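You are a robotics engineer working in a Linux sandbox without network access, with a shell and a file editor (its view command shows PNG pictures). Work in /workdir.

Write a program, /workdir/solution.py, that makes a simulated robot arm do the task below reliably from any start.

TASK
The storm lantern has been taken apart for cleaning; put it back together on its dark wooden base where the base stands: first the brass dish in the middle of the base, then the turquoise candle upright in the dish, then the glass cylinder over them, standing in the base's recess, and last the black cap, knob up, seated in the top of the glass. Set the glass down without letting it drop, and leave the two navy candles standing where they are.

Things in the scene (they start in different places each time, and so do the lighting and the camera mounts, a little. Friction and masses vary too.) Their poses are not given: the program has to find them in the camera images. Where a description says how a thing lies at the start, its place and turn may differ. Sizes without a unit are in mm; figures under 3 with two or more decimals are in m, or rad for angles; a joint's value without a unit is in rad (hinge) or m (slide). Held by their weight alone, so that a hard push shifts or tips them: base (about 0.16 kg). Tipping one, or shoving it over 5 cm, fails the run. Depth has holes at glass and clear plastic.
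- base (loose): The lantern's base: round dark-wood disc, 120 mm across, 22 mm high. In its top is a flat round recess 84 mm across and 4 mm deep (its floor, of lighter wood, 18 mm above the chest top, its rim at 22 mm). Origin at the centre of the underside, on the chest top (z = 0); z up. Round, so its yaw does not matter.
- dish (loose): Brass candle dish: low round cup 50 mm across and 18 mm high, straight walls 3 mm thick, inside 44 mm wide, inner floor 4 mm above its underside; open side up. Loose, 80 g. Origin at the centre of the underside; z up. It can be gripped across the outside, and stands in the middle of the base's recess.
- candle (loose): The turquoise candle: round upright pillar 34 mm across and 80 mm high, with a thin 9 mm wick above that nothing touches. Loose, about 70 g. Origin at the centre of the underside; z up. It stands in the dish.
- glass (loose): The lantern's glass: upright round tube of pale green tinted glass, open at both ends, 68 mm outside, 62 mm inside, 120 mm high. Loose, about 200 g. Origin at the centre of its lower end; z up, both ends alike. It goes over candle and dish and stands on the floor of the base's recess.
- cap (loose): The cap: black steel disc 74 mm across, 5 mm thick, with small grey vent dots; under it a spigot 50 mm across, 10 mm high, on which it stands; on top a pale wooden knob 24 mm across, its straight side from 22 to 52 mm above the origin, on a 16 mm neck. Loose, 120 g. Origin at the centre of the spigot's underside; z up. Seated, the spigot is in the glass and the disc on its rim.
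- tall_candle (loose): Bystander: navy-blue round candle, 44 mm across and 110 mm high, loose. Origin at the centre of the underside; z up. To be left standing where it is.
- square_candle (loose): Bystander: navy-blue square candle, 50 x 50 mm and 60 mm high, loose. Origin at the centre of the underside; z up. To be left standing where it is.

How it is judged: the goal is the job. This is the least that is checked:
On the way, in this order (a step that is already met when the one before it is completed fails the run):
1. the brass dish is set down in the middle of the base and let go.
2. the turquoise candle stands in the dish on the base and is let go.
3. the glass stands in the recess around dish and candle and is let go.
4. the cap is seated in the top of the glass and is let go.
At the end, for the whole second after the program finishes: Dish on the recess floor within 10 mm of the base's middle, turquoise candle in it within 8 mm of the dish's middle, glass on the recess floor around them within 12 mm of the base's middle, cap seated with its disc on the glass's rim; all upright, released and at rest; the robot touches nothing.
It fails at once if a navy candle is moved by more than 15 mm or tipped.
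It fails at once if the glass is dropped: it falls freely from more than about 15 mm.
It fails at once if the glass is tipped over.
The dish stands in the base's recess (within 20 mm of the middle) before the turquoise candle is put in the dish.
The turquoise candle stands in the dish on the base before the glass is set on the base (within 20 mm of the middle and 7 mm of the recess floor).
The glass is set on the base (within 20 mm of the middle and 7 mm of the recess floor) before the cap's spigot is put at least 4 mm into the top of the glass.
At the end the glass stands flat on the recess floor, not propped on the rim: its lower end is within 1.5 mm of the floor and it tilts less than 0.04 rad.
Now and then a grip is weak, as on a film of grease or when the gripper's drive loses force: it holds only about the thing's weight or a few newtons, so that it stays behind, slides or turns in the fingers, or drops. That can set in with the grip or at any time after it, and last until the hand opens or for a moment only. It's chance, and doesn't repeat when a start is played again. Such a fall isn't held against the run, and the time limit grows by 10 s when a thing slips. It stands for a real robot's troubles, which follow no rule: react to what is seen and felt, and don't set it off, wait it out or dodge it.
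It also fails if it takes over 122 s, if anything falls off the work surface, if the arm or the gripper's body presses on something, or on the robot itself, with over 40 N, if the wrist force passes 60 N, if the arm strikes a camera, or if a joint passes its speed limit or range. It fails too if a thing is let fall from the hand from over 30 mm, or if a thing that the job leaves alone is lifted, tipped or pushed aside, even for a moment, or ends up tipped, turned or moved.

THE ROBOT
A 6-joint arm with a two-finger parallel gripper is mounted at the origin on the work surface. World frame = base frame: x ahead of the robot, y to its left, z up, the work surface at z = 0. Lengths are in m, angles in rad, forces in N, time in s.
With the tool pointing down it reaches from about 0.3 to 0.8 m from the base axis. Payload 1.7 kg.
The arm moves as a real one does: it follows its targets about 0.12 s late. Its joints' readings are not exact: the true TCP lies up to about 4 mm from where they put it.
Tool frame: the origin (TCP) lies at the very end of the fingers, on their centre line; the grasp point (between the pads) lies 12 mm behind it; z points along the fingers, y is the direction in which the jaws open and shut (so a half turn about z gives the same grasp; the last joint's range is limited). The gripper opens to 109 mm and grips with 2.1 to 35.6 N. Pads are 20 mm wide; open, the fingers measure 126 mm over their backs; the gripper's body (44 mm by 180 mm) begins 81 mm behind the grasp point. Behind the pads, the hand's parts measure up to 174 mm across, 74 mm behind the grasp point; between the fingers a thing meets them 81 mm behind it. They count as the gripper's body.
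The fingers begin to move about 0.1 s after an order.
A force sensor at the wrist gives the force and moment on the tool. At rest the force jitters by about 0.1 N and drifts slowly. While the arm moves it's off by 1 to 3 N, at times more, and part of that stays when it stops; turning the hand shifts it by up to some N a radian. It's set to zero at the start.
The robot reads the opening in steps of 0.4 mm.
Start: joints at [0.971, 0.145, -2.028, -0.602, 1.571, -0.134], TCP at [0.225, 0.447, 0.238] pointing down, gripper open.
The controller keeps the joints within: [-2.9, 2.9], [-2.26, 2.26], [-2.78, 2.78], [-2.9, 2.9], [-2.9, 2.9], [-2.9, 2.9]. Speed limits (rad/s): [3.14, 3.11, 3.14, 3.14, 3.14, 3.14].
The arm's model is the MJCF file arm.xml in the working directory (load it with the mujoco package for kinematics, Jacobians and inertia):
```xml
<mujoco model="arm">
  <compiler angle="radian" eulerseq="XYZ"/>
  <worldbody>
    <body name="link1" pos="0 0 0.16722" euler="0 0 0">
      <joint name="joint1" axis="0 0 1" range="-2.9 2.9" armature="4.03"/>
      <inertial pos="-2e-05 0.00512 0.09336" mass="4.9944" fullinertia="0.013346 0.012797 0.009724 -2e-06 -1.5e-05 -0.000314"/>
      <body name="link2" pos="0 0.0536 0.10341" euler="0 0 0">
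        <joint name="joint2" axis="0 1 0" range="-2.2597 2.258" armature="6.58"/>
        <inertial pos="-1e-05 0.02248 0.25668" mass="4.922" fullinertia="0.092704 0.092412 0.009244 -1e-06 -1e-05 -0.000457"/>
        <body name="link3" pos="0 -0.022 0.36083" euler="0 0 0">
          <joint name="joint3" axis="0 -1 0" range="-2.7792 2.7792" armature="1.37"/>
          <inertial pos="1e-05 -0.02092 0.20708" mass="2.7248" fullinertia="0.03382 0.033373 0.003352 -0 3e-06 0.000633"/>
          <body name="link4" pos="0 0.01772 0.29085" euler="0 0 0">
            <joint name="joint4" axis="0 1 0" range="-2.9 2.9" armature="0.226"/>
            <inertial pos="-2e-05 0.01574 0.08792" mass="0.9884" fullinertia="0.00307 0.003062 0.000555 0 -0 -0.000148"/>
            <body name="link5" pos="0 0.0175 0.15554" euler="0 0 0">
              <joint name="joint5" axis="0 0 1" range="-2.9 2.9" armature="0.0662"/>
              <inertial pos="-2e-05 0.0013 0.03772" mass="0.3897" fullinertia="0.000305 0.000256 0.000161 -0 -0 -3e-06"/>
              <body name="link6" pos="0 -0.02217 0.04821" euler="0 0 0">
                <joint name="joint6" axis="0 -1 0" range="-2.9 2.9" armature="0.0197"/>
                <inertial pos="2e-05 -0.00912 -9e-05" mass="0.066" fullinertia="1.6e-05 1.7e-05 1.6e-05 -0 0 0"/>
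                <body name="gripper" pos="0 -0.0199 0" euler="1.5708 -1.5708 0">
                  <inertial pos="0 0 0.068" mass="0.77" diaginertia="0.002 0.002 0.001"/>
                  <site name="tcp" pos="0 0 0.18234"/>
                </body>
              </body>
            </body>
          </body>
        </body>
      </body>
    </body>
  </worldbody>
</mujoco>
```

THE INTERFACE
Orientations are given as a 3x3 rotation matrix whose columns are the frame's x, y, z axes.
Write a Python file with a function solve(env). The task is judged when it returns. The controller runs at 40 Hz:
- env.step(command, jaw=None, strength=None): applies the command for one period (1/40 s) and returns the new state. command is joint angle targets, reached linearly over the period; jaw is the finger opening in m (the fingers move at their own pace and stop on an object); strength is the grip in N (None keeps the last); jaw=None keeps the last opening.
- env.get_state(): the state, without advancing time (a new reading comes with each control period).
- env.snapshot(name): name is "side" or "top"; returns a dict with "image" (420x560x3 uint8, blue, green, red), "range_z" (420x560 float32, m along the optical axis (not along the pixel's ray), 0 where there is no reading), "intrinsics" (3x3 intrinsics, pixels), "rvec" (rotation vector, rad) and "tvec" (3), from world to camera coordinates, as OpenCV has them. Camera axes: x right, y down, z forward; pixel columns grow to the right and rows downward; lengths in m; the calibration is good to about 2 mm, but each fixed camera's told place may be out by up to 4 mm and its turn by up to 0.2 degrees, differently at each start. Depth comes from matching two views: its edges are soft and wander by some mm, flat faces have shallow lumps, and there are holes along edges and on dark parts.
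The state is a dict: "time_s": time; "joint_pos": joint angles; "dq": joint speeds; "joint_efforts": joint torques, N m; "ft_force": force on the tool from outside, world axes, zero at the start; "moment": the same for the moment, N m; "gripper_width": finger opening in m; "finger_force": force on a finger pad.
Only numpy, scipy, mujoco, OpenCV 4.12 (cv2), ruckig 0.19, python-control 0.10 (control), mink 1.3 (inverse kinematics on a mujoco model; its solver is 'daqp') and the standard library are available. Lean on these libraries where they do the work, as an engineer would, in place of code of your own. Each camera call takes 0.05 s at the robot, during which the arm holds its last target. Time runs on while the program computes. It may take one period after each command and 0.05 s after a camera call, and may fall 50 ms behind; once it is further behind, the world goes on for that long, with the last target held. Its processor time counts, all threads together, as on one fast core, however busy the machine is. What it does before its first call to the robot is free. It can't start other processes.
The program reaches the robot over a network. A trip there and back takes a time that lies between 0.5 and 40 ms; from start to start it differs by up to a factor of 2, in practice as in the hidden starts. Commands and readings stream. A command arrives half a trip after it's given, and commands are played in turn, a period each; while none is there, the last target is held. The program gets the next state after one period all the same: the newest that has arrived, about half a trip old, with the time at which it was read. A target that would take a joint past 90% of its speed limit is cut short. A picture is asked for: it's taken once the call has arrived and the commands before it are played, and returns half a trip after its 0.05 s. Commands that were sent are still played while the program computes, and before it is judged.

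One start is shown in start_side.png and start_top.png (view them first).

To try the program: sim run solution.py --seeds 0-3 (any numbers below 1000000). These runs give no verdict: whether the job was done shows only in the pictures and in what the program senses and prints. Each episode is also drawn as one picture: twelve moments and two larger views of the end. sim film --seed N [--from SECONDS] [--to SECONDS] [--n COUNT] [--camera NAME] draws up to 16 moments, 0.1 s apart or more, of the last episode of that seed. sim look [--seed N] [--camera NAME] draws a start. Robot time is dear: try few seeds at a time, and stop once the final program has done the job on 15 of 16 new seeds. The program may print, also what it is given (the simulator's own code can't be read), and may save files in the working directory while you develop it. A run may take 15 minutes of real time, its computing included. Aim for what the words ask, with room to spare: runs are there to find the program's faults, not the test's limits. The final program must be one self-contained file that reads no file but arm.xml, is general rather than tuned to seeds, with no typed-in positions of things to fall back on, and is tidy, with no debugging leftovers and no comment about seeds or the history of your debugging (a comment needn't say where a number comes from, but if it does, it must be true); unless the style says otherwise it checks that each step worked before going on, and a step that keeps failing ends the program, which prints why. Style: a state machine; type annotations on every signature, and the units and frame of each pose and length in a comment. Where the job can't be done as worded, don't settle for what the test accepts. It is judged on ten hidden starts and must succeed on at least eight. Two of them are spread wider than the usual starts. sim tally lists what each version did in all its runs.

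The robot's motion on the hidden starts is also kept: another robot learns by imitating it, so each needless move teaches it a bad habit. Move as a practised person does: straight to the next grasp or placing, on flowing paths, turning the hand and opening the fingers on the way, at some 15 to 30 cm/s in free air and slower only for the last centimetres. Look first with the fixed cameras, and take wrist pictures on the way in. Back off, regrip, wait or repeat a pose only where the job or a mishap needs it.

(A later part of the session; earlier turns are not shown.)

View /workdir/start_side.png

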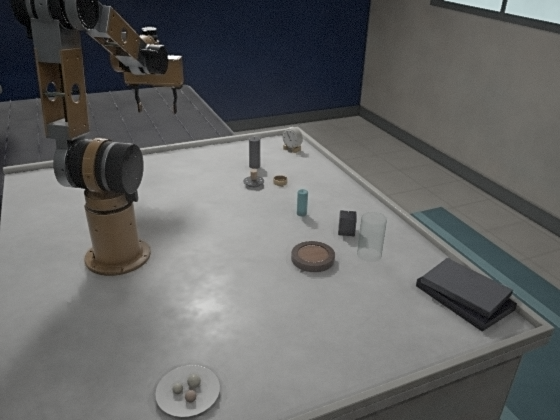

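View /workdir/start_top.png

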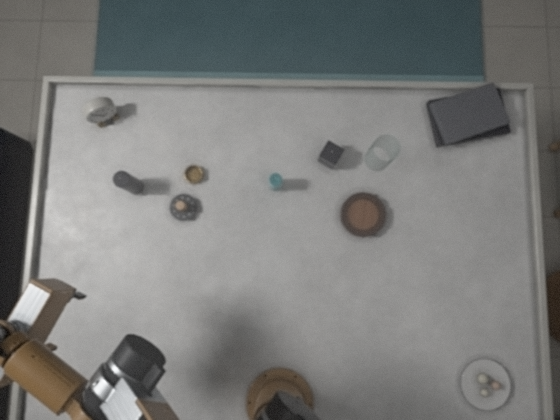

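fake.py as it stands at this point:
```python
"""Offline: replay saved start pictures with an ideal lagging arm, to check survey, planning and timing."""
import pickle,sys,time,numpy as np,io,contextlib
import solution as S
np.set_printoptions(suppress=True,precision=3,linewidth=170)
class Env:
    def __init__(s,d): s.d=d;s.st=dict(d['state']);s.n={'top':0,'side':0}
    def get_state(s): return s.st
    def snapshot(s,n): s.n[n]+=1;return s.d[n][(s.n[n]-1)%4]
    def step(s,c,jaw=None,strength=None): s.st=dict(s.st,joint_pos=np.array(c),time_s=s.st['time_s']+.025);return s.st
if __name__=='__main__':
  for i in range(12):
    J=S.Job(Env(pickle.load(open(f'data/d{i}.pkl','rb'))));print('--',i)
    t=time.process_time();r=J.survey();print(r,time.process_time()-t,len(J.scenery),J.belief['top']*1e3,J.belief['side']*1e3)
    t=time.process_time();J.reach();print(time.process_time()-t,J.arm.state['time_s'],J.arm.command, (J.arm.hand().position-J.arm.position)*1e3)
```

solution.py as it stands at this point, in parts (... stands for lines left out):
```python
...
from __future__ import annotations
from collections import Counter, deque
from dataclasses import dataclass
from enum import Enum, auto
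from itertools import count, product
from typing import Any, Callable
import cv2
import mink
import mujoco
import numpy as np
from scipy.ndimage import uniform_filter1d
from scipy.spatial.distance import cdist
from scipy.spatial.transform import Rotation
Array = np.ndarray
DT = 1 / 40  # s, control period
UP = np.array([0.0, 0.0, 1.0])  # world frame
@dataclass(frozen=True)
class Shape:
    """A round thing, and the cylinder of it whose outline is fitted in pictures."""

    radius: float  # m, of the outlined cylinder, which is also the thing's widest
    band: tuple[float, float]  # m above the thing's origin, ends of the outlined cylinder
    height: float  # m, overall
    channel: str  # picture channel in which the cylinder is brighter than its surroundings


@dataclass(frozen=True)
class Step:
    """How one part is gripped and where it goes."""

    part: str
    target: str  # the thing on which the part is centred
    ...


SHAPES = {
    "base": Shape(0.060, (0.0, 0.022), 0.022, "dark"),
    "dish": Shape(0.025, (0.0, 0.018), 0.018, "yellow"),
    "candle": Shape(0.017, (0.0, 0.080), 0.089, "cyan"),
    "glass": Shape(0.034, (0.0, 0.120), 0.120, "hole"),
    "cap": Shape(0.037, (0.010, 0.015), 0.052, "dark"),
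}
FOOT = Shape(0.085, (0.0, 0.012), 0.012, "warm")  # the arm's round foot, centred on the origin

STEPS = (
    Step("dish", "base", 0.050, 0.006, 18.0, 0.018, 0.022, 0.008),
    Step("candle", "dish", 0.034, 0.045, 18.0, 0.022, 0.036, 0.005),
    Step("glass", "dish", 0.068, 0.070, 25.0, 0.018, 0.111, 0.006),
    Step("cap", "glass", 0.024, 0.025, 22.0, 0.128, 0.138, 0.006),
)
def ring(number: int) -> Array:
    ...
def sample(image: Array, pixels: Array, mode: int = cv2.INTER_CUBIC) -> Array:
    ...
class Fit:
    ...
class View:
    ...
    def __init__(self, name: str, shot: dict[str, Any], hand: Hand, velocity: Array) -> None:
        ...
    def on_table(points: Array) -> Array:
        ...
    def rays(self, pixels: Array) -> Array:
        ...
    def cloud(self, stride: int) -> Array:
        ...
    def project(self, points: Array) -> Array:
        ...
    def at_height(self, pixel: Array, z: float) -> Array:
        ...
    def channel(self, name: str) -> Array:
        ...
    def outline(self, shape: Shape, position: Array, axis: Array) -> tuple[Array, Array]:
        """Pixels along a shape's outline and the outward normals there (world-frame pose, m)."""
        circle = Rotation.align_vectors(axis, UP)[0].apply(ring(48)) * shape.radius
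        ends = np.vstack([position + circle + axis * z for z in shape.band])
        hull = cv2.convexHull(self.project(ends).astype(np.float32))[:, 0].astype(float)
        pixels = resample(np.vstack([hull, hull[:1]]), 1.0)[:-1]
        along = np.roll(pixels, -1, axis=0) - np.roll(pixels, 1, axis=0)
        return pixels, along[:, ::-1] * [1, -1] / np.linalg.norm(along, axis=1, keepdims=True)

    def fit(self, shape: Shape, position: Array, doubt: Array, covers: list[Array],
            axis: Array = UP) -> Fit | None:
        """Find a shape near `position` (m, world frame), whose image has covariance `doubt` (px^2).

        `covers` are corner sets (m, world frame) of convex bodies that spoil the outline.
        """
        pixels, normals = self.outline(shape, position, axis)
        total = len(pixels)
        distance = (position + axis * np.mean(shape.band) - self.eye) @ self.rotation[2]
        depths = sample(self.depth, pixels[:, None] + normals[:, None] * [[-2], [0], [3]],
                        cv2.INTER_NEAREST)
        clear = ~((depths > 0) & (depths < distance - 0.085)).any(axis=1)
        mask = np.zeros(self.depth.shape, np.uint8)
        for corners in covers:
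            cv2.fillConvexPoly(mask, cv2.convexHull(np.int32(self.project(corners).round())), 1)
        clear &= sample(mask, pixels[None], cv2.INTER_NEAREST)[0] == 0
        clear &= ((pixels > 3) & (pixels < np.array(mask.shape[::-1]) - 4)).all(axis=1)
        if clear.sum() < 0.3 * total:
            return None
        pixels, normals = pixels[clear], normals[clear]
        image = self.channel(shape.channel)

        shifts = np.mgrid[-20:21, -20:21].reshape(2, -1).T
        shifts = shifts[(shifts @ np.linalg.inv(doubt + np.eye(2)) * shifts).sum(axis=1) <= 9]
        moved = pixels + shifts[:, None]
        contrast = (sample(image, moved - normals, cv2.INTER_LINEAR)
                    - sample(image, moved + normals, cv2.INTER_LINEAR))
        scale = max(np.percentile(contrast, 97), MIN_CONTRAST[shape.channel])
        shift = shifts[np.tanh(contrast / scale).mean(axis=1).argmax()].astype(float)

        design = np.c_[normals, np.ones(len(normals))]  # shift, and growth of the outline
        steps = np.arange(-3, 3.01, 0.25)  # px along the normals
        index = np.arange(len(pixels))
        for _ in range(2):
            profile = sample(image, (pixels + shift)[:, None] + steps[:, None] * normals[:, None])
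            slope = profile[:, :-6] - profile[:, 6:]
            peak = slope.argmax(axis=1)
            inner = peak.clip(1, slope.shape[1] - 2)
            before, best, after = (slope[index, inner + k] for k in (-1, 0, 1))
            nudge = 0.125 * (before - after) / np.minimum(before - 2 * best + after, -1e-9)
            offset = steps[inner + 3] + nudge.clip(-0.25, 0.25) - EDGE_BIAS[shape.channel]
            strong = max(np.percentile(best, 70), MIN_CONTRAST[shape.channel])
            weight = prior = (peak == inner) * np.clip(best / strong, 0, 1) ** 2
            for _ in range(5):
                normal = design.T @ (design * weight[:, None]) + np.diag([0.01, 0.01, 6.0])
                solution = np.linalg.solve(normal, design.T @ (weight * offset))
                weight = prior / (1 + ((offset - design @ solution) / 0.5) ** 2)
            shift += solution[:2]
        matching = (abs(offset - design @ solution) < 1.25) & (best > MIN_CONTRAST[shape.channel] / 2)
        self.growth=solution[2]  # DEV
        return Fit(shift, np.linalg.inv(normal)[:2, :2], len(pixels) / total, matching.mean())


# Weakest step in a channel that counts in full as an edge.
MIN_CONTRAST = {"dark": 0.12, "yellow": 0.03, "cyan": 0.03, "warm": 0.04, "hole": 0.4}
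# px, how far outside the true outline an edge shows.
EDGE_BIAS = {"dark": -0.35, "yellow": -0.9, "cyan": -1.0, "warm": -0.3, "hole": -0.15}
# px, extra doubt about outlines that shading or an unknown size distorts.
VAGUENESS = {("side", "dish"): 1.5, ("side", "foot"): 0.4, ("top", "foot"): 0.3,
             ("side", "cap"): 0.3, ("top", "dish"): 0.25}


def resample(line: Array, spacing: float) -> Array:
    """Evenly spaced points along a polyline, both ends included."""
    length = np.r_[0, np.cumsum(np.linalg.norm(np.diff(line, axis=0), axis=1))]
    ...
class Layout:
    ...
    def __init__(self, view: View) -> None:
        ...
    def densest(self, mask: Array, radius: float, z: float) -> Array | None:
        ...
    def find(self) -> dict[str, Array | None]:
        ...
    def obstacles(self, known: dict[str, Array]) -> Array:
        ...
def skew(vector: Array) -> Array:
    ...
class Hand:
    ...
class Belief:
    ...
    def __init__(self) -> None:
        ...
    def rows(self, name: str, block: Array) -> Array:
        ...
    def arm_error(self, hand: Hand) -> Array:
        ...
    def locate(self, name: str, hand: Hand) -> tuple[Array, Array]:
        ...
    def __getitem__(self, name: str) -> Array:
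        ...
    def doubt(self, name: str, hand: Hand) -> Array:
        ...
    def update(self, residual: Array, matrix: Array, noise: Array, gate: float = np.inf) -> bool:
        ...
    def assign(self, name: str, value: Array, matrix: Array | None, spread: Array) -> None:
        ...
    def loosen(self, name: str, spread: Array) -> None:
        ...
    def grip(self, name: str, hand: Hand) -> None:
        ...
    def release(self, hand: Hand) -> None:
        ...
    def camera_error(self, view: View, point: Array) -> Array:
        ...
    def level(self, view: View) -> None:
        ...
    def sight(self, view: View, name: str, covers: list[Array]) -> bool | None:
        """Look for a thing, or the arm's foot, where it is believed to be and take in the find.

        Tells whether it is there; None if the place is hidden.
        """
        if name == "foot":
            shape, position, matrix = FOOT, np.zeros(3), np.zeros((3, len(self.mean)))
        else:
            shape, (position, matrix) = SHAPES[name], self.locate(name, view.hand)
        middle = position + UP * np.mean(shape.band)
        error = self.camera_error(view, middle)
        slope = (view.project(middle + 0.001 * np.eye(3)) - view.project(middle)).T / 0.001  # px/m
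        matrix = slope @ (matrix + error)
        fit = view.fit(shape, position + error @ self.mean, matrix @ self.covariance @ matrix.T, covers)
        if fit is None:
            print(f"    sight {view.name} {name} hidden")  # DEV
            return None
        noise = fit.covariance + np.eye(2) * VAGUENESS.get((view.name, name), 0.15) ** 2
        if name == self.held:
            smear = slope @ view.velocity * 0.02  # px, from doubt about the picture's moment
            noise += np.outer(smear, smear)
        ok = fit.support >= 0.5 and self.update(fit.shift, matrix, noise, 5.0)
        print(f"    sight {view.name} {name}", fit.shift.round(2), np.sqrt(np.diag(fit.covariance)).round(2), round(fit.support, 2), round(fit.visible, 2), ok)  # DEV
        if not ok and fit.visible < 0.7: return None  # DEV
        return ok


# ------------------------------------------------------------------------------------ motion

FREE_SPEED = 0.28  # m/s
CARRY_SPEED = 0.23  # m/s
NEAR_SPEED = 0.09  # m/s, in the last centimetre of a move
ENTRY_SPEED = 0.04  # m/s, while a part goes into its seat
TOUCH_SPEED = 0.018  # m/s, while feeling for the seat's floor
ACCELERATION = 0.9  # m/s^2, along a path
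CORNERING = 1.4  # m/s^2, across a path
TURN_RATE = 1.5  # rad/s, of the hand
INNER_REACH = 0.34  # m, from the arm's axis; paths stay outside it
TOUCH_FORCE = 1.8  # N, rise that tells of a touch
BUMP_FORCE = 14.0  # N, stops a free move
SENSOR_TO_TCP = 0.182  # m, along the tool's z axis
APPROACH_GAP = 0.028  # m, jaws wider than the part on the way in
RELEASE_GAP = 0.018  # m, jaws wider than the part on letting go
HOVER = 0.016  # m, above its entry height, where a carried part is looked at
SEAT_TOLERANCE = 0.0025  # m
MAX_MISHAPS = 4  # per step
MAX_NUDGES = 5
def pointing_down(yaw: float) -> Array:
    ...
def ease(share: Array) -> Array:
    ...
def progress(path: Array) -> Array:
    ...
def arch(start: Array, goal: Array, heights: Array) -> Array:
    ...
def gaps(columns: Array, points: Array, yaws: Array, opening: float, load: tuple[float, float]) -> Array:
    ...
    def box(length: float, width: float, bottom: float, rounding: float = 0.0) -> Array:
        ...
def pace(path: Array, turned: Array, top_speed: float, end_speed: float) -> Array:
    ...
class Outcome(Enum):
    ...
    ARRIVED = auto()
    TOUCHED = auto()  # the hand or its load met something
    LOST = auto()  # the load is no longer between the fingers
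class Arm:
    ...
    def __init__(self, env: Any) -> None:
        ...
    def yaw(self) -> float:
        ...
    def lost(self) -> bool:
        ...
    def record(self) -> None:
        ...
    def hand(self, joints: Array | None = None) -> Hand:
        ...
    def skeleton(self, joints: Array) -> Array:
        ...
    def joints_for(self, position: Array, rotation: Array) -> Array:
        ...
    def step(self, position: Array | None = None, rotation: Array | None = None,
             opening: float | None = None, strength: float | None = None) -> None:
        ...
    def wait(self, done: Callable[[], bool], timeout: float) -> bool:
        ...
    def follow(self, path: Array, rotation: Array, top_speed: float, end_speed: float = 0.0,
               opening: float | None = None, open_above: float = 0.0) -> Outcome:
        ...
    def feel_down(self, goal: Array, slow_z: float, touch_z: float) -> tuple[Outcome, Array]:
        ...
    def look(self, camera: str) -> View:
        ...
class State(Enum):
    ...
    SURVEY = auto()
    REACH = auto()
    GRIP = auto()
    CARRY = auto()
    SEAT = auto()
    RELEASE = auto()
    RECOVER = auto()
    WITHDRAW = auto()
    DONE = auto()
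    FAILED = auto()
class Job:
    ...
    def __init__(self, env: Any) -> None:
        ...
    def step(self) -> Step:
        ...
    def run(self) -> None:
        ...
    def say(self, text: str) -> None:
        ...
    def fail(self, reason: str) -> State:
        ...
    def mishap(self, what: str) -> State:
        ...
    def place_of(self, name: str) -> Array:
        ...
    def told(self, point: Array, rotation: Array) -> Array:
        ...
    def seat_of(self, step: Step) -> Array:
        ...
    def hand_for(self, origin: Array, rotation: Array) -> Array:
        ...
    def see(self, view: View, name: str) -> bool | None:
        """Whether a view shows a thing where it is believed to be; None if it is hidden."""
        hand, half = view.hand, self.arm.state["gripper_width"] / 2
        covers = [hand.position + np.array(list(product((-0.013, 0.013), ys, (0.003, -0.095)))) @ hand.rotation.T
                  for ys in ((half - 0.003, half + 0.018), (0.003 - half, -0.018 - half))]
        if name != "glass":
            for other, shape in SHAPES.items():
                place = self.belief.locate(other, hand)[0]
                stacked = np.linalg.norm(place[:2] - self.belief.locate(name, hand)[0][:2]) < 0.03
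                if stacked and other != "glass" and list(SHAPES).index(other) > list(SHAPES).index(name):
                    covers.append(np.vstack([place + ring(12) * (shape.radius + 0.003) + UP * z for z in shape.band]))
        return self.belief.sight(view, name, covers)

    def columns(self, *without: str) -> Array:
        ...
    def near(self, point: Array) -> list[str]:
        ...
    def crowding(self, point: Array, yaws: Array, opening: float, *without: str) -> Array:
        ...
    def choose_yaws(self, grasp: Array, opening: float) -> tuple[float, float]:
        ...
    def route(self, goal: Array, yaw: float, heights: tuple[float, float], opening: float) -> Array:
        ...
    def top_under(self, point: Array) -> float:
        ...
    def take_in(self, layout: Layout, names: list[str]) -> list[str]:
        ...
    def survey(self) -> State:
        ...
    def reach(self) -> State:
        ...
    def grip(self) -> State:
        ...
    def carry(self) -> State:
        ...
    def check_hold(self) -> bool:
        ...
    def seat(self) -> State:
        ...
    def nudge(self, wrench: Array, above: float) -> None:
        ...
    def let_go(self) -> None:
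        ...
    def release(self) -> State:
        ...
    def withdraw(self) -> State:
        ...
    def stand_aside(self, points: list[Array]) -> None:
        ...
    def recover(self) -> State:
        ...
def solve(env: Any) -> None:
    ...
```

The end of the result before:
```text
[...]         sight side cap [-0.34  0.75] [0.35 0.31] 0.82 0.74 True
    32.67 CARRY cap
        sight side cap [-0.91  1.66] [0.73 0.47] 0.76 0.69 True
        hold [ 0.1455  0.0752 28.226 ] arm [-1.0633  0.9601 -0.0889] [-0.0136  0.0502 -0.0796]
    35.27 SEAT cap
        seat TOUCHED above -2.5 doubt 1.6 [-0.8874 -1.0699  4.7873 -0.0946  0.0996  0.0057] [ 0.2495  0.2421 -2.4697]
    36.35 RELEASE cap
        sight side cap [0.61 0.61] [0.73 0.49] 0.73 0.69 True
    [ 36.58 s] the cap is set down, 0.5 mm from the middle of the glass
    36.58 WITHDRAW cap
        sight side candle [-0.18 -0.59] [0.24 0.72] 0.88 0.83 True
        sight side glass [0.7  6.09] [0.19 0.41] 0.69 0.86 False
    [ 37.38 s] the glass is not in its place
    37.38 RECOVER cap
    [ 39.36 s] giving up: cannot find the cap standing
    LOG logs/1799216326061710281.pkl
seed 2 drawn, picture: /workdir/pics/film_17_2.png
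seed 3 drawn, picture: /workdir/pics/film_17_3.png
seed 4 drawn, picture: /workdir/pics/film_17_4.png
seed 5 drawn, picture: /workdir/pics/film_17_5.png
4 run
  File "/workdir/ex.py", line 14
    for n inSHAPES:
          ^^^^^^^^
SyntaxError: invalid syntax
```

```bash
cd /workdir; python - <<'E'
s=open('solution.py').read()
def rep(a,b,n=1):
    global s
    assert s.count(a)>=1,a
    s=s.replace(a,b)
def between(a,b,new):
    global s
    i=s.index(a);j=s.index(b,i);s=s[:i]+new+s[j:]
rep('''    channel: str  # picture channel in which the cylinder is brighter than its surroundings
''','''    channel: str  # picture channel in which the cylinder is brighter than its surroundings
    stub: float = 0.0  # m, radius of a narrower end that reaches down to the origin
''')
rep('0.052, "dark"),','0.052, "dark", stub=0.025),')
rep('''        circle = Rotation.align_vectors(axis, UP)[0].apply(ring(48)) * shape.radius
        ends = np.vstack([position + circle + axis * z for z in shape.band])
''','''        circle = Rotation.align_vectors(axis, UP)[0].apply(ring(48))
        ends = position + np.vstack([circle * shape.stub + axis * min(shape.band[0], 0.0)]
                                    + [circle * shape.radius + axis * z for z in shape.band])
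'''.replace(" + axis * min(shape.band[0], 0.0)",""))
between('        ok = fit.support','# ------------------------------------------------------------------------------------ motion','''        print(f"    sight {view.name} {name}", fit.shift.round(2), np.sqrt(np.diag(fit.covariance)).round(2), round(fit.support, 2), round(fit.visible, 2))  # DEV
        if fit.support >= 0.55:
            if self.update(fit.shift, matrix, noise, gate=4.5) or np.linalg.norm(fit.shift) < 3:
                return True
        return False if fit.visible > 0.4 else None


''')
between('        if name != "glass":\n            for other','        return self.belief.sight(view, name, covers)','''        for other in HIDDEN_BY[name]:
            shape, place = SHAPES[other], self.belief.locate(other, hand)[0]
            stacked = np.linalg.norm((place - self.belief.locate(name, hand)[0])[:2]) < 0.03
            if stacked and (view.name, other) != ("top", "dish"):
                covers.append(np.vstack([place + ring(12) * (shape.radius + 0.007) + UP * z
                                         for z in (shape.band[0] - 0.004, shape.band[1])]))
''')
rep('''FOOT = Shape''','''# The parts that hide some of a thing's outline once they are stacked with it.
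HIDDEN_BY = {"base": ("candle", "cap"), "dish": ("candle", "cap"), "candle": ("dish", "cap"),
             "glass": ("cap",), "cap": ()}
FOOT = Shape''')
rep('("side", "cap"): 0.3, ("top", "dish"): 0.25','("side", "cap"): 0.7, ("top", "dish"): 0.5, ("side", "candle"): 0.3')
open('solution.py','w').write(s)
E
cat > tim.py <<'E'
import pickle,glob,numpy as np
from solution import *
from fake import Env
for f in sorted(glob.glob('logs/*'))[1:]:
    log,shots=pickle.load(open(f,'rb'))
    A=Arm(Env({'state':shots[0][2]}))
    t=np.array([l[3]['time_s'] for l in log]);ff=np.array([l[3]['finger_force'] for l in log]);w=np.array([l[3]['gripper_width'] for l in log])
    print(f,'gap',[round(b['time_s']-a['time_s'],3) for n,i,a,b,s in shots[2:8]],'next',[round(t[i]-b['time_s'],3) for n,i,a,b,s in shots[2:8]])
    # glass grip + hover shots
    sel=[x for x in shots if x[0]=='side' and abs(x[2]['gripper_width']-.068)<.002 and x[2]['finger_force']>20]
    for n,i,a,b,s in sel:
        out=[]
        for st in(a,b):
            h=A.hand(st['joint_pos']);v=View(n,s,h,None)
            cov=[h.position + np.array(list(product((-0.013, 0.013), ys, (0.003, -0.095)))) @ h.rotation.T for ys in((.031,.052),(-.031,-.052))]
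            r=v.fit(SHAPES['glass'],h.position-UP*.071,np.eye(2)*4,cov);out.append(r.shift)
        print('  ',out,(A.hand(a['joint_pos']).position-A.hand(b['joint_pos']).position)*1e3)
    st=None
    for k,l in enumerate(log):
        if l[2]:st=l[2];k0=k
        if l[1]:st=None
        if st and k>k0+14 and ff[k]<.85*st: print('  low ff',t[k],ff[k].round(1),w[k])
E
python tim.py
```

```text
logs/1799216308330141950.pkl gap [0.05, 0.05, 0.058, 0.05, 0.058, 0.05] next [np.float64(0.025), np.float64(0.025), np.float64(0.025), np.float64(0.025), np.float64(0.025), np.float64(0.025)]
   [array([-0.299,  0.743]), array([-0.343,  0.726])] [-0.068  0.114  0.005]
   [array([-1.074,  0.42 ]), array([-1.131, -0.851])] [ 0.145 -0.017  4.406]
  low ff 29.325 17.1 0.023541
  low ff 29.35 14.6 0.023541
  low ff 29.375 13.8 0.023541
  low ff 29.4 13.5 0.023541
  low ff 29.425 13.4 0.023541
logs/1799216316986940056.pkl gap [0.05, 0.05, 0.058, 0.05, 0.05, 0.05] next [np.float64(0.025), np.float64(0.025), np.float64(0.025), np.float64(0.025), np.float64(0.025), np.float64(0.025)]
   [array([ 0.763, -1.197]), array([ 0.744, -1.179])] [-0.064 -0.049  0.002]
   [array([ 0.527, -1.068]), array([ 0.525, -2.593])] [0.261 0.103 5.578]
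logs/1799216326061710281.pkl gap [0.05, 0.058, 0.05, 0.05, 0.058, 0.05] next [np.float64(0.025), np.float64(0.025), np.float64(0.025), np.float64(0.025), np.float64(0.025), np.float64(0.025)]
   [array([-0.867, -1.248]), array([-0.926, -1.267])] [-0.131  0.113  0.01 ]
   [array([-1.416, -0.13 ]), array([-1.565, -1.252])] [-0.126 -0.126  4.412]
   [array([-1.242, -0.255]), array([-1.278, -0.251])] [-0.186 -0.183  0.013]
  low ff 26.375 16.3 0.068628
  low ff 26.4 12.5 0.069027
logs/1799216340889165406.pkl gap [0.05, 0.05, 0.058, 0.05, 0.05, 0.058] next [np.float64(0.025), np.float64(0.025), np.float64(0.025), np.float64(0.025), np.float64(0.025), np.float64(0.025)]
  low ff 12.15 10.1 0.033117
  low ff 12.175 6.2 0.033516
  low ff 12.2 5.2 0.033516
  low ff 12.225 4.9 0.033516
```

```bash
cd /workdir; cat > ev.py <<'E'
import pickle,sys,numpy as np
from solution import *
from fake import Env
def show(f,a,b):
    log,shots=pickle.load(open(f,'rb'));A=Arm(Env({'state':shots[0][2]}))
    for c,j,s,st in log:
        if a<=st['time_s']<=b: print(f"{st['time_s']:.3f} w {st['gripper_width']*1e3:.1f} ff {st['finger_force']:.2f}",st['ft_force'].round(1),st['moment'].round(2),(A.hand(st['joint_pos']).position*1e3).round(0),j or '')
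if __name__=='__main__': show(sys.argv[1],float(sys.argv[2]),float(sys.argv[3]))
E
python ev.py logs/1799216308330141950.pkl 29.2 29.6; echo; python ev.py logs/1799216340889165406.pkl 12.05 12.4; echo;python ev.py logs/1799216326061710281.pkl 26.3 26.55; echo; python ev.py logs/1799215752064669350.pkl 18.75 19.7
```

```text
29.200 w 23.5 ff 22.00 [-0.   0.8 -1. ] [0.   0.   0.01] [428. 411. 165.] 
29.225 w 23.5 ff 22.00 [-0.3 -0.4 -1.6] [ 0.01 -0.01  0.  ] [426. 406. 169.] 
29.250 w 23.5 ff 22.00 [-1.  -0.7 -2.3] [-0.   -0.01  0.  ] [424. 402. 172.] 
29.275 w 23.5 ff 22.00 [-0.5 -1.3 -1.6] [-0.   -0.01  0.01] [423. 397. 175.] 
29.300 w 23.5 ff 22.00 [ 0.1 -1.7 -0.5] [-0.01 -0.02 -0.  ] [421. 393. 178.] 
29.325 w 23.5 ff 17.07 [-0.5 -1.3 -1.3] [-0.01 -0.01  0.  ] [420. 388. 182.] 
29.350 w 23.5 ff 14.57 [-0.5 -0.5 -1.4] [-0.01 -0.   -0.01] [418. 384. 185.] 
29.375 w 23.5 ff 13.79 [ 0.8 -0.1 -1.2] [-0.   -0.02  0.  ] [416. 379. 188.] 
29.400 w 23.5 ff 13.54 [ 0.7 -0.  -1.1] [ 0.   -0.01 -0.  ] [415. 375. 191.] 
29.425 w 23.5 ff 13.45 [ 1.1  1.  -0.8] [ 0.01 -0.01  0.  ] [413. 370. 194.] 
29.450 w 23.5 ff 22.07 [ 0.9  0.7 -1.6] [-0.    0.01  0.01] [412. 365. 197.] 
29.475 w 23.5 ff 22.00 [ 0.9  0.4 -0.8] [-0.01 -0.01  0.  ] [410. 361. 200.] 
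29.500 w 23.5 ff 22.00 [ 0.7 -0.  -2.3] [-0.01  0.01 -0.01] [408. 356. 203.] 
29.525 w 23.5 ff 22.00 [ 0.2 -0.1 -1.3] [0.   0.   0.01] [407. 351. 205.] 
29.550 w 23.5 ff 22.00 [ 0.6 -0.6 -1.5] [-0.01 -0.   -0.  ] [405. 346. 208.] 
29.575 w 23.5 ff 22.00 [ 0.1 -0.9 -1.1] [-0.02  0.01  0.01] [403. 342. 210.] 
29.600 w 23.5 ff 22.00 [ 0.3  0.3 -1.4] [-0.03  0.01  0.01] [402. 337. 213.] 

12.050 w 33.1 ff 17.98 [ 0.1  0.3 -0.8] [ 0.06 -0.01  0.01] [515. 365. 185.] 
12.075 w 33.1 ff 17.98 [ 0.3 -0.1 -0.7] [ 0.05 -0.01 -0.  ] [515. 360. 189.] 
12.100 w 33.1 ff 17.98 [-0.2  0.2  0.2] [ 0.04 -0.01 -0.  ] [516. 356. 192.] 
12.125 w 33.1 ff 17.98 [0.3 0.6 0.2] [ 0.03 -0.01 -0.01] [516. 350. 194.] 
12.150 w 33.1 ff 10.09 [-0.1 -0.2 -0.2] [ 0.01 -0.    0.  ] [517. 345. 196.] 
12.175 w 33.5 ff 6.18 [-0.  -0.1  0.3] [ 0.   -0.   -0.01] [517. 340. 198.] 
12.200 w 33.5 ff 5.22 [-0.7 -0.2 -0.4] [0.   0.01 0.  ] [517. 334. 199.] 
12.225 w 33.5 ff 4.93 [-0.7 -0.2  0.3] [ 0.  0. -0.] [517. 328. 201.] 
12.250 w 33.1 ff 18.01 [-0.3  0.2  0.6] [ 0.   -0.01 -0.  ] [517. 322. 202.] 
12.275 w 33.1 ff 18.00 [-0.6  0.3  0.2] [ 0.   -0.01  0.  ] [518. 317. 203.] 
12.300 w 33.1 ff 18.00 [-1.1  0.2  0. ] [-0.01  0.    0.  ] [518. 311. 203.] 
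12.325 w 33.1 ff 18.00 [ 0.3  0.2 -0.2] [-0.01 -0.    0.  ] [518. 305. 204.] 
12.350 w 33.1 ff 18.00 [ 0.1  0.3 -0.8] [ 0.  0. -0.] [518. 299. 204.] 
12.375 w 33.1 ff 18.00 [-0.4  0.8 -0.6] [ 0.   -0.01 -0.  ] [518. 293. 205.] 
12.400 w 33.1 ff 18.00 [ 0.2  0.2 -0.1] [-0. -0.  0.] [518. 288. 205.] 

26.300 w 68.6 ff 25.00 [ 0.2 -0.2 -1.5] [-0.04 -0.02 -0.02] [418. 246. 238.] 
26.325 w 68.6 ff 25.00 [ 0.5  0.1 -1.3] [-0.05 -0.03 -0.03] [418. 252. 239.] 
26.350 w 68.6 ff 25.00 [ 0.4  0.2 -1.8] [-0.02 -0.03 -0.02] [418. 258. 239.] 
26.375 w 68.6 ff 16.29 [ 0.1  0.1 -1.6] [-0.01 -0.03 -0.03] [418. 263. 240.] 
26.400 w 69.0 ff 12.47 [ 0.1 -0.8 -1. ] [-0.02 -0.03 -0.03] [418. 269. 242.] 
26.425 w 68.6 ff 25.18 [ 1.  -0.7 -3.8] [-0.05 -0.02 -0.02] [418. 275. 243.] 
26.450 w 68.2 ff 25.00 [ 1.3 -0.4 -3.7] [-0.05 -0.03 -0.03] [418. 280. 243.] 
26.475 w 68.2 ff 25.00 [ 0.7 -0.3 -2.4] [-0.02 -0.01 -0.01] [418. 286. 244.] 
26.500 w 68.2 ff 25.00 [ 0.9  0.3 -1.9] [-0.03 -0.03 -0.03] [418. 292. 245.] 
26.525 w 68.2 ff 25.00 [ 0.7  0.  -2.5] [-0.01 -0.03 -0.02] [418. 297. 246.] 
26.550 w 68.2 ff 25.00 [ 1.2 -0.3 -1.9] [-0.01 -0.04 -0.03] [418. 303. 247.] 

18.767 w 67.4 ff 0.21 [ 1.2 -1.2  0.1] [-0.19 -0.11 -0.01] [565. 275.  71.] 
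18.792 w 66.6 ff 24.86 [-0.1  0.8  1. ] [ 0.06  0.01 -0.  ] [565. 275.  71.] 
18.817 w 66.6 ff 24.86 [ 0.2 -0.1  1. ] [-0.02 -0.04 -0.01] [565. 275.  71.] 
18.842 w 66.6 ff 24.86 [0.4 0.3 1.1] [ 0.05 -0.03 -0.01] [565. 275.  71.] 
18.867 w 66.6 ff 24.86 [ 0.7 -0.   1.1] [ 0.05 -0.05 -0.01] [565. 275.  71.] 
18.892 w 66.6 ff 24.86 [0.6 0.1 0.9] [ 0.04 -0.07 -0.01] [565. 275.  71.] 
18.917 w 66.6 ff 24.86 [ 0.5 -0.   1. ] [ 0.05 -0.06 -0.01] [565. 275.  71.] 
18.942 w 66.6 ff 24.86 [0.6 0.  1.1] [ 0.05 -0.06 -0.  ] [565. 275.  71.] 
18.967 w 66.2 ff 18.45 [ 0.1 -0.3  0.1] [-0.05 -0.03 -0.16] [565. 275.  71.] 
18.992 w 66.2 ff 11.84 [0.7 0.1 0.4] [-0.03 -0.14  0.  ] [565. 275.  71.] 
19.017 w 66.2 ff 10.07 [0.4 0.1 0.7] [-0.01 -0.11 -0.  ] [565. 275.  71.] 
19.042 w 66.2 ff 9.53 [ 0.4 -0.   0.6] [-0.   -0.11  0.  ] [565. 275.  71.] 
19.067 w 66.2 ff 9.35 [0.4 0.1 0.9] [-0.   -0.09  0.  ] [565. 275.  71.] 
19.092 w 66.2 ff 9.29 [0.3 0.  0.8] [-0.  -0.1 -0. ] [565. 275.  71.] 
19.117 w 66.2 ff 9.27 [0.2 0.2 0.7] [-0.01 -0.09  0.  ] [565. 275.  71.] 
19.142 w 66.2 ff 9.26 [0.5 0.  0.9] [-0.   -0.09 -0.  ] [565. 275.  71.] 
19.167 w 66.2 ff 9.26 [0.3 0.  0.8] [-0.01 -0.11  0.  ] [565. 275.  71.] 
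19.192 w 66.2 ff 9.26 [0.4 0.2 0.8] [-0.01 -0.09 -0.01] [565. 275.  71.] 
19.325 w 66.2 ff 9.26 [ 0.5 -0.2  0.9] [-0.04 -0.13  0.  ] [565. 275.  71.] 
19.350 w 66.2 ff 9.26 [0.7 0.  0.7] [-0.06 -0.16 -0.01] [565. 275.  71.] 
19.375 w 66.2 ff 9.26 [ 0.7 -0.3  0.8] [-0.06 -0.16 -0.  ] [565. 275.  71.] 
19.400 w 66.2 ff 9.26 [ 0.8 -0.1  0.6] [-0.06 -0.14 -0.  ] [565. 275.  71.] 
19.425 w 66.2 ff 9.26 [ 0.7 -0.1  0.6] [-0.06 -0.14  0.  ] [565. 275.  71.] 
19.450 w 66.2 ff 9.26 [ 0.7 -0.4  0.7] [-0.06 -0.14 -0.01] [565. 275.  71.] 
19.475 w 66.2 ff 9.26 [0.9 0.1 0.2] [-0.06 -0.16 -0.  ] [565. 275.  71.] 
19.500 w 66.2 ff 9.26 [ 0.5  0.1 -1. ] [-0.04 -0.1   0.  ] [565. 275.  71.] 
19.525 w 66.2 ff 9.26 [ 0.9 -0.4 -1.4] [-0.04 -0.14  0.  ] [564. 274.  71.] 
19.550 w 66.2 ff 9.26 [ 0.5 -0.  -2.1] [-0.02 -0.08  0.  ] [564. 274.  72.] 
19.575 w 66.2 ff 25.00 [ 0.4  0.6 -3. ] [ 0.06 -0.01 -0.  ] [563. 274.  73.] 
19.600 w 66.2 ff 25.00 [-0.2 -0.  -2.7] [0.02 0.01 0.01] [562. 274.  75.] 
19.625 w 66.2 ff 25.00 [-0.4  0.2 -2.7] [ 0.02 -0.01  0.01] [561. 273.  78.] 
19.650 w 66.2 ff 25.00 [-0.9 -0.2 -2.7] [-0.    0.01  0.  ] [561. 273.  81.] 
19.675 w 66.2 ff 25.00 [-1.5 -0.8 -2.4] [-0.02  0.02 -0.  ] [560. 273.  85.] 
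19.700 w 66.2 ff 25.00 [-1.  -1.  -2.4] [-0.    0.02  0.01] [560. 273.  90.]
```

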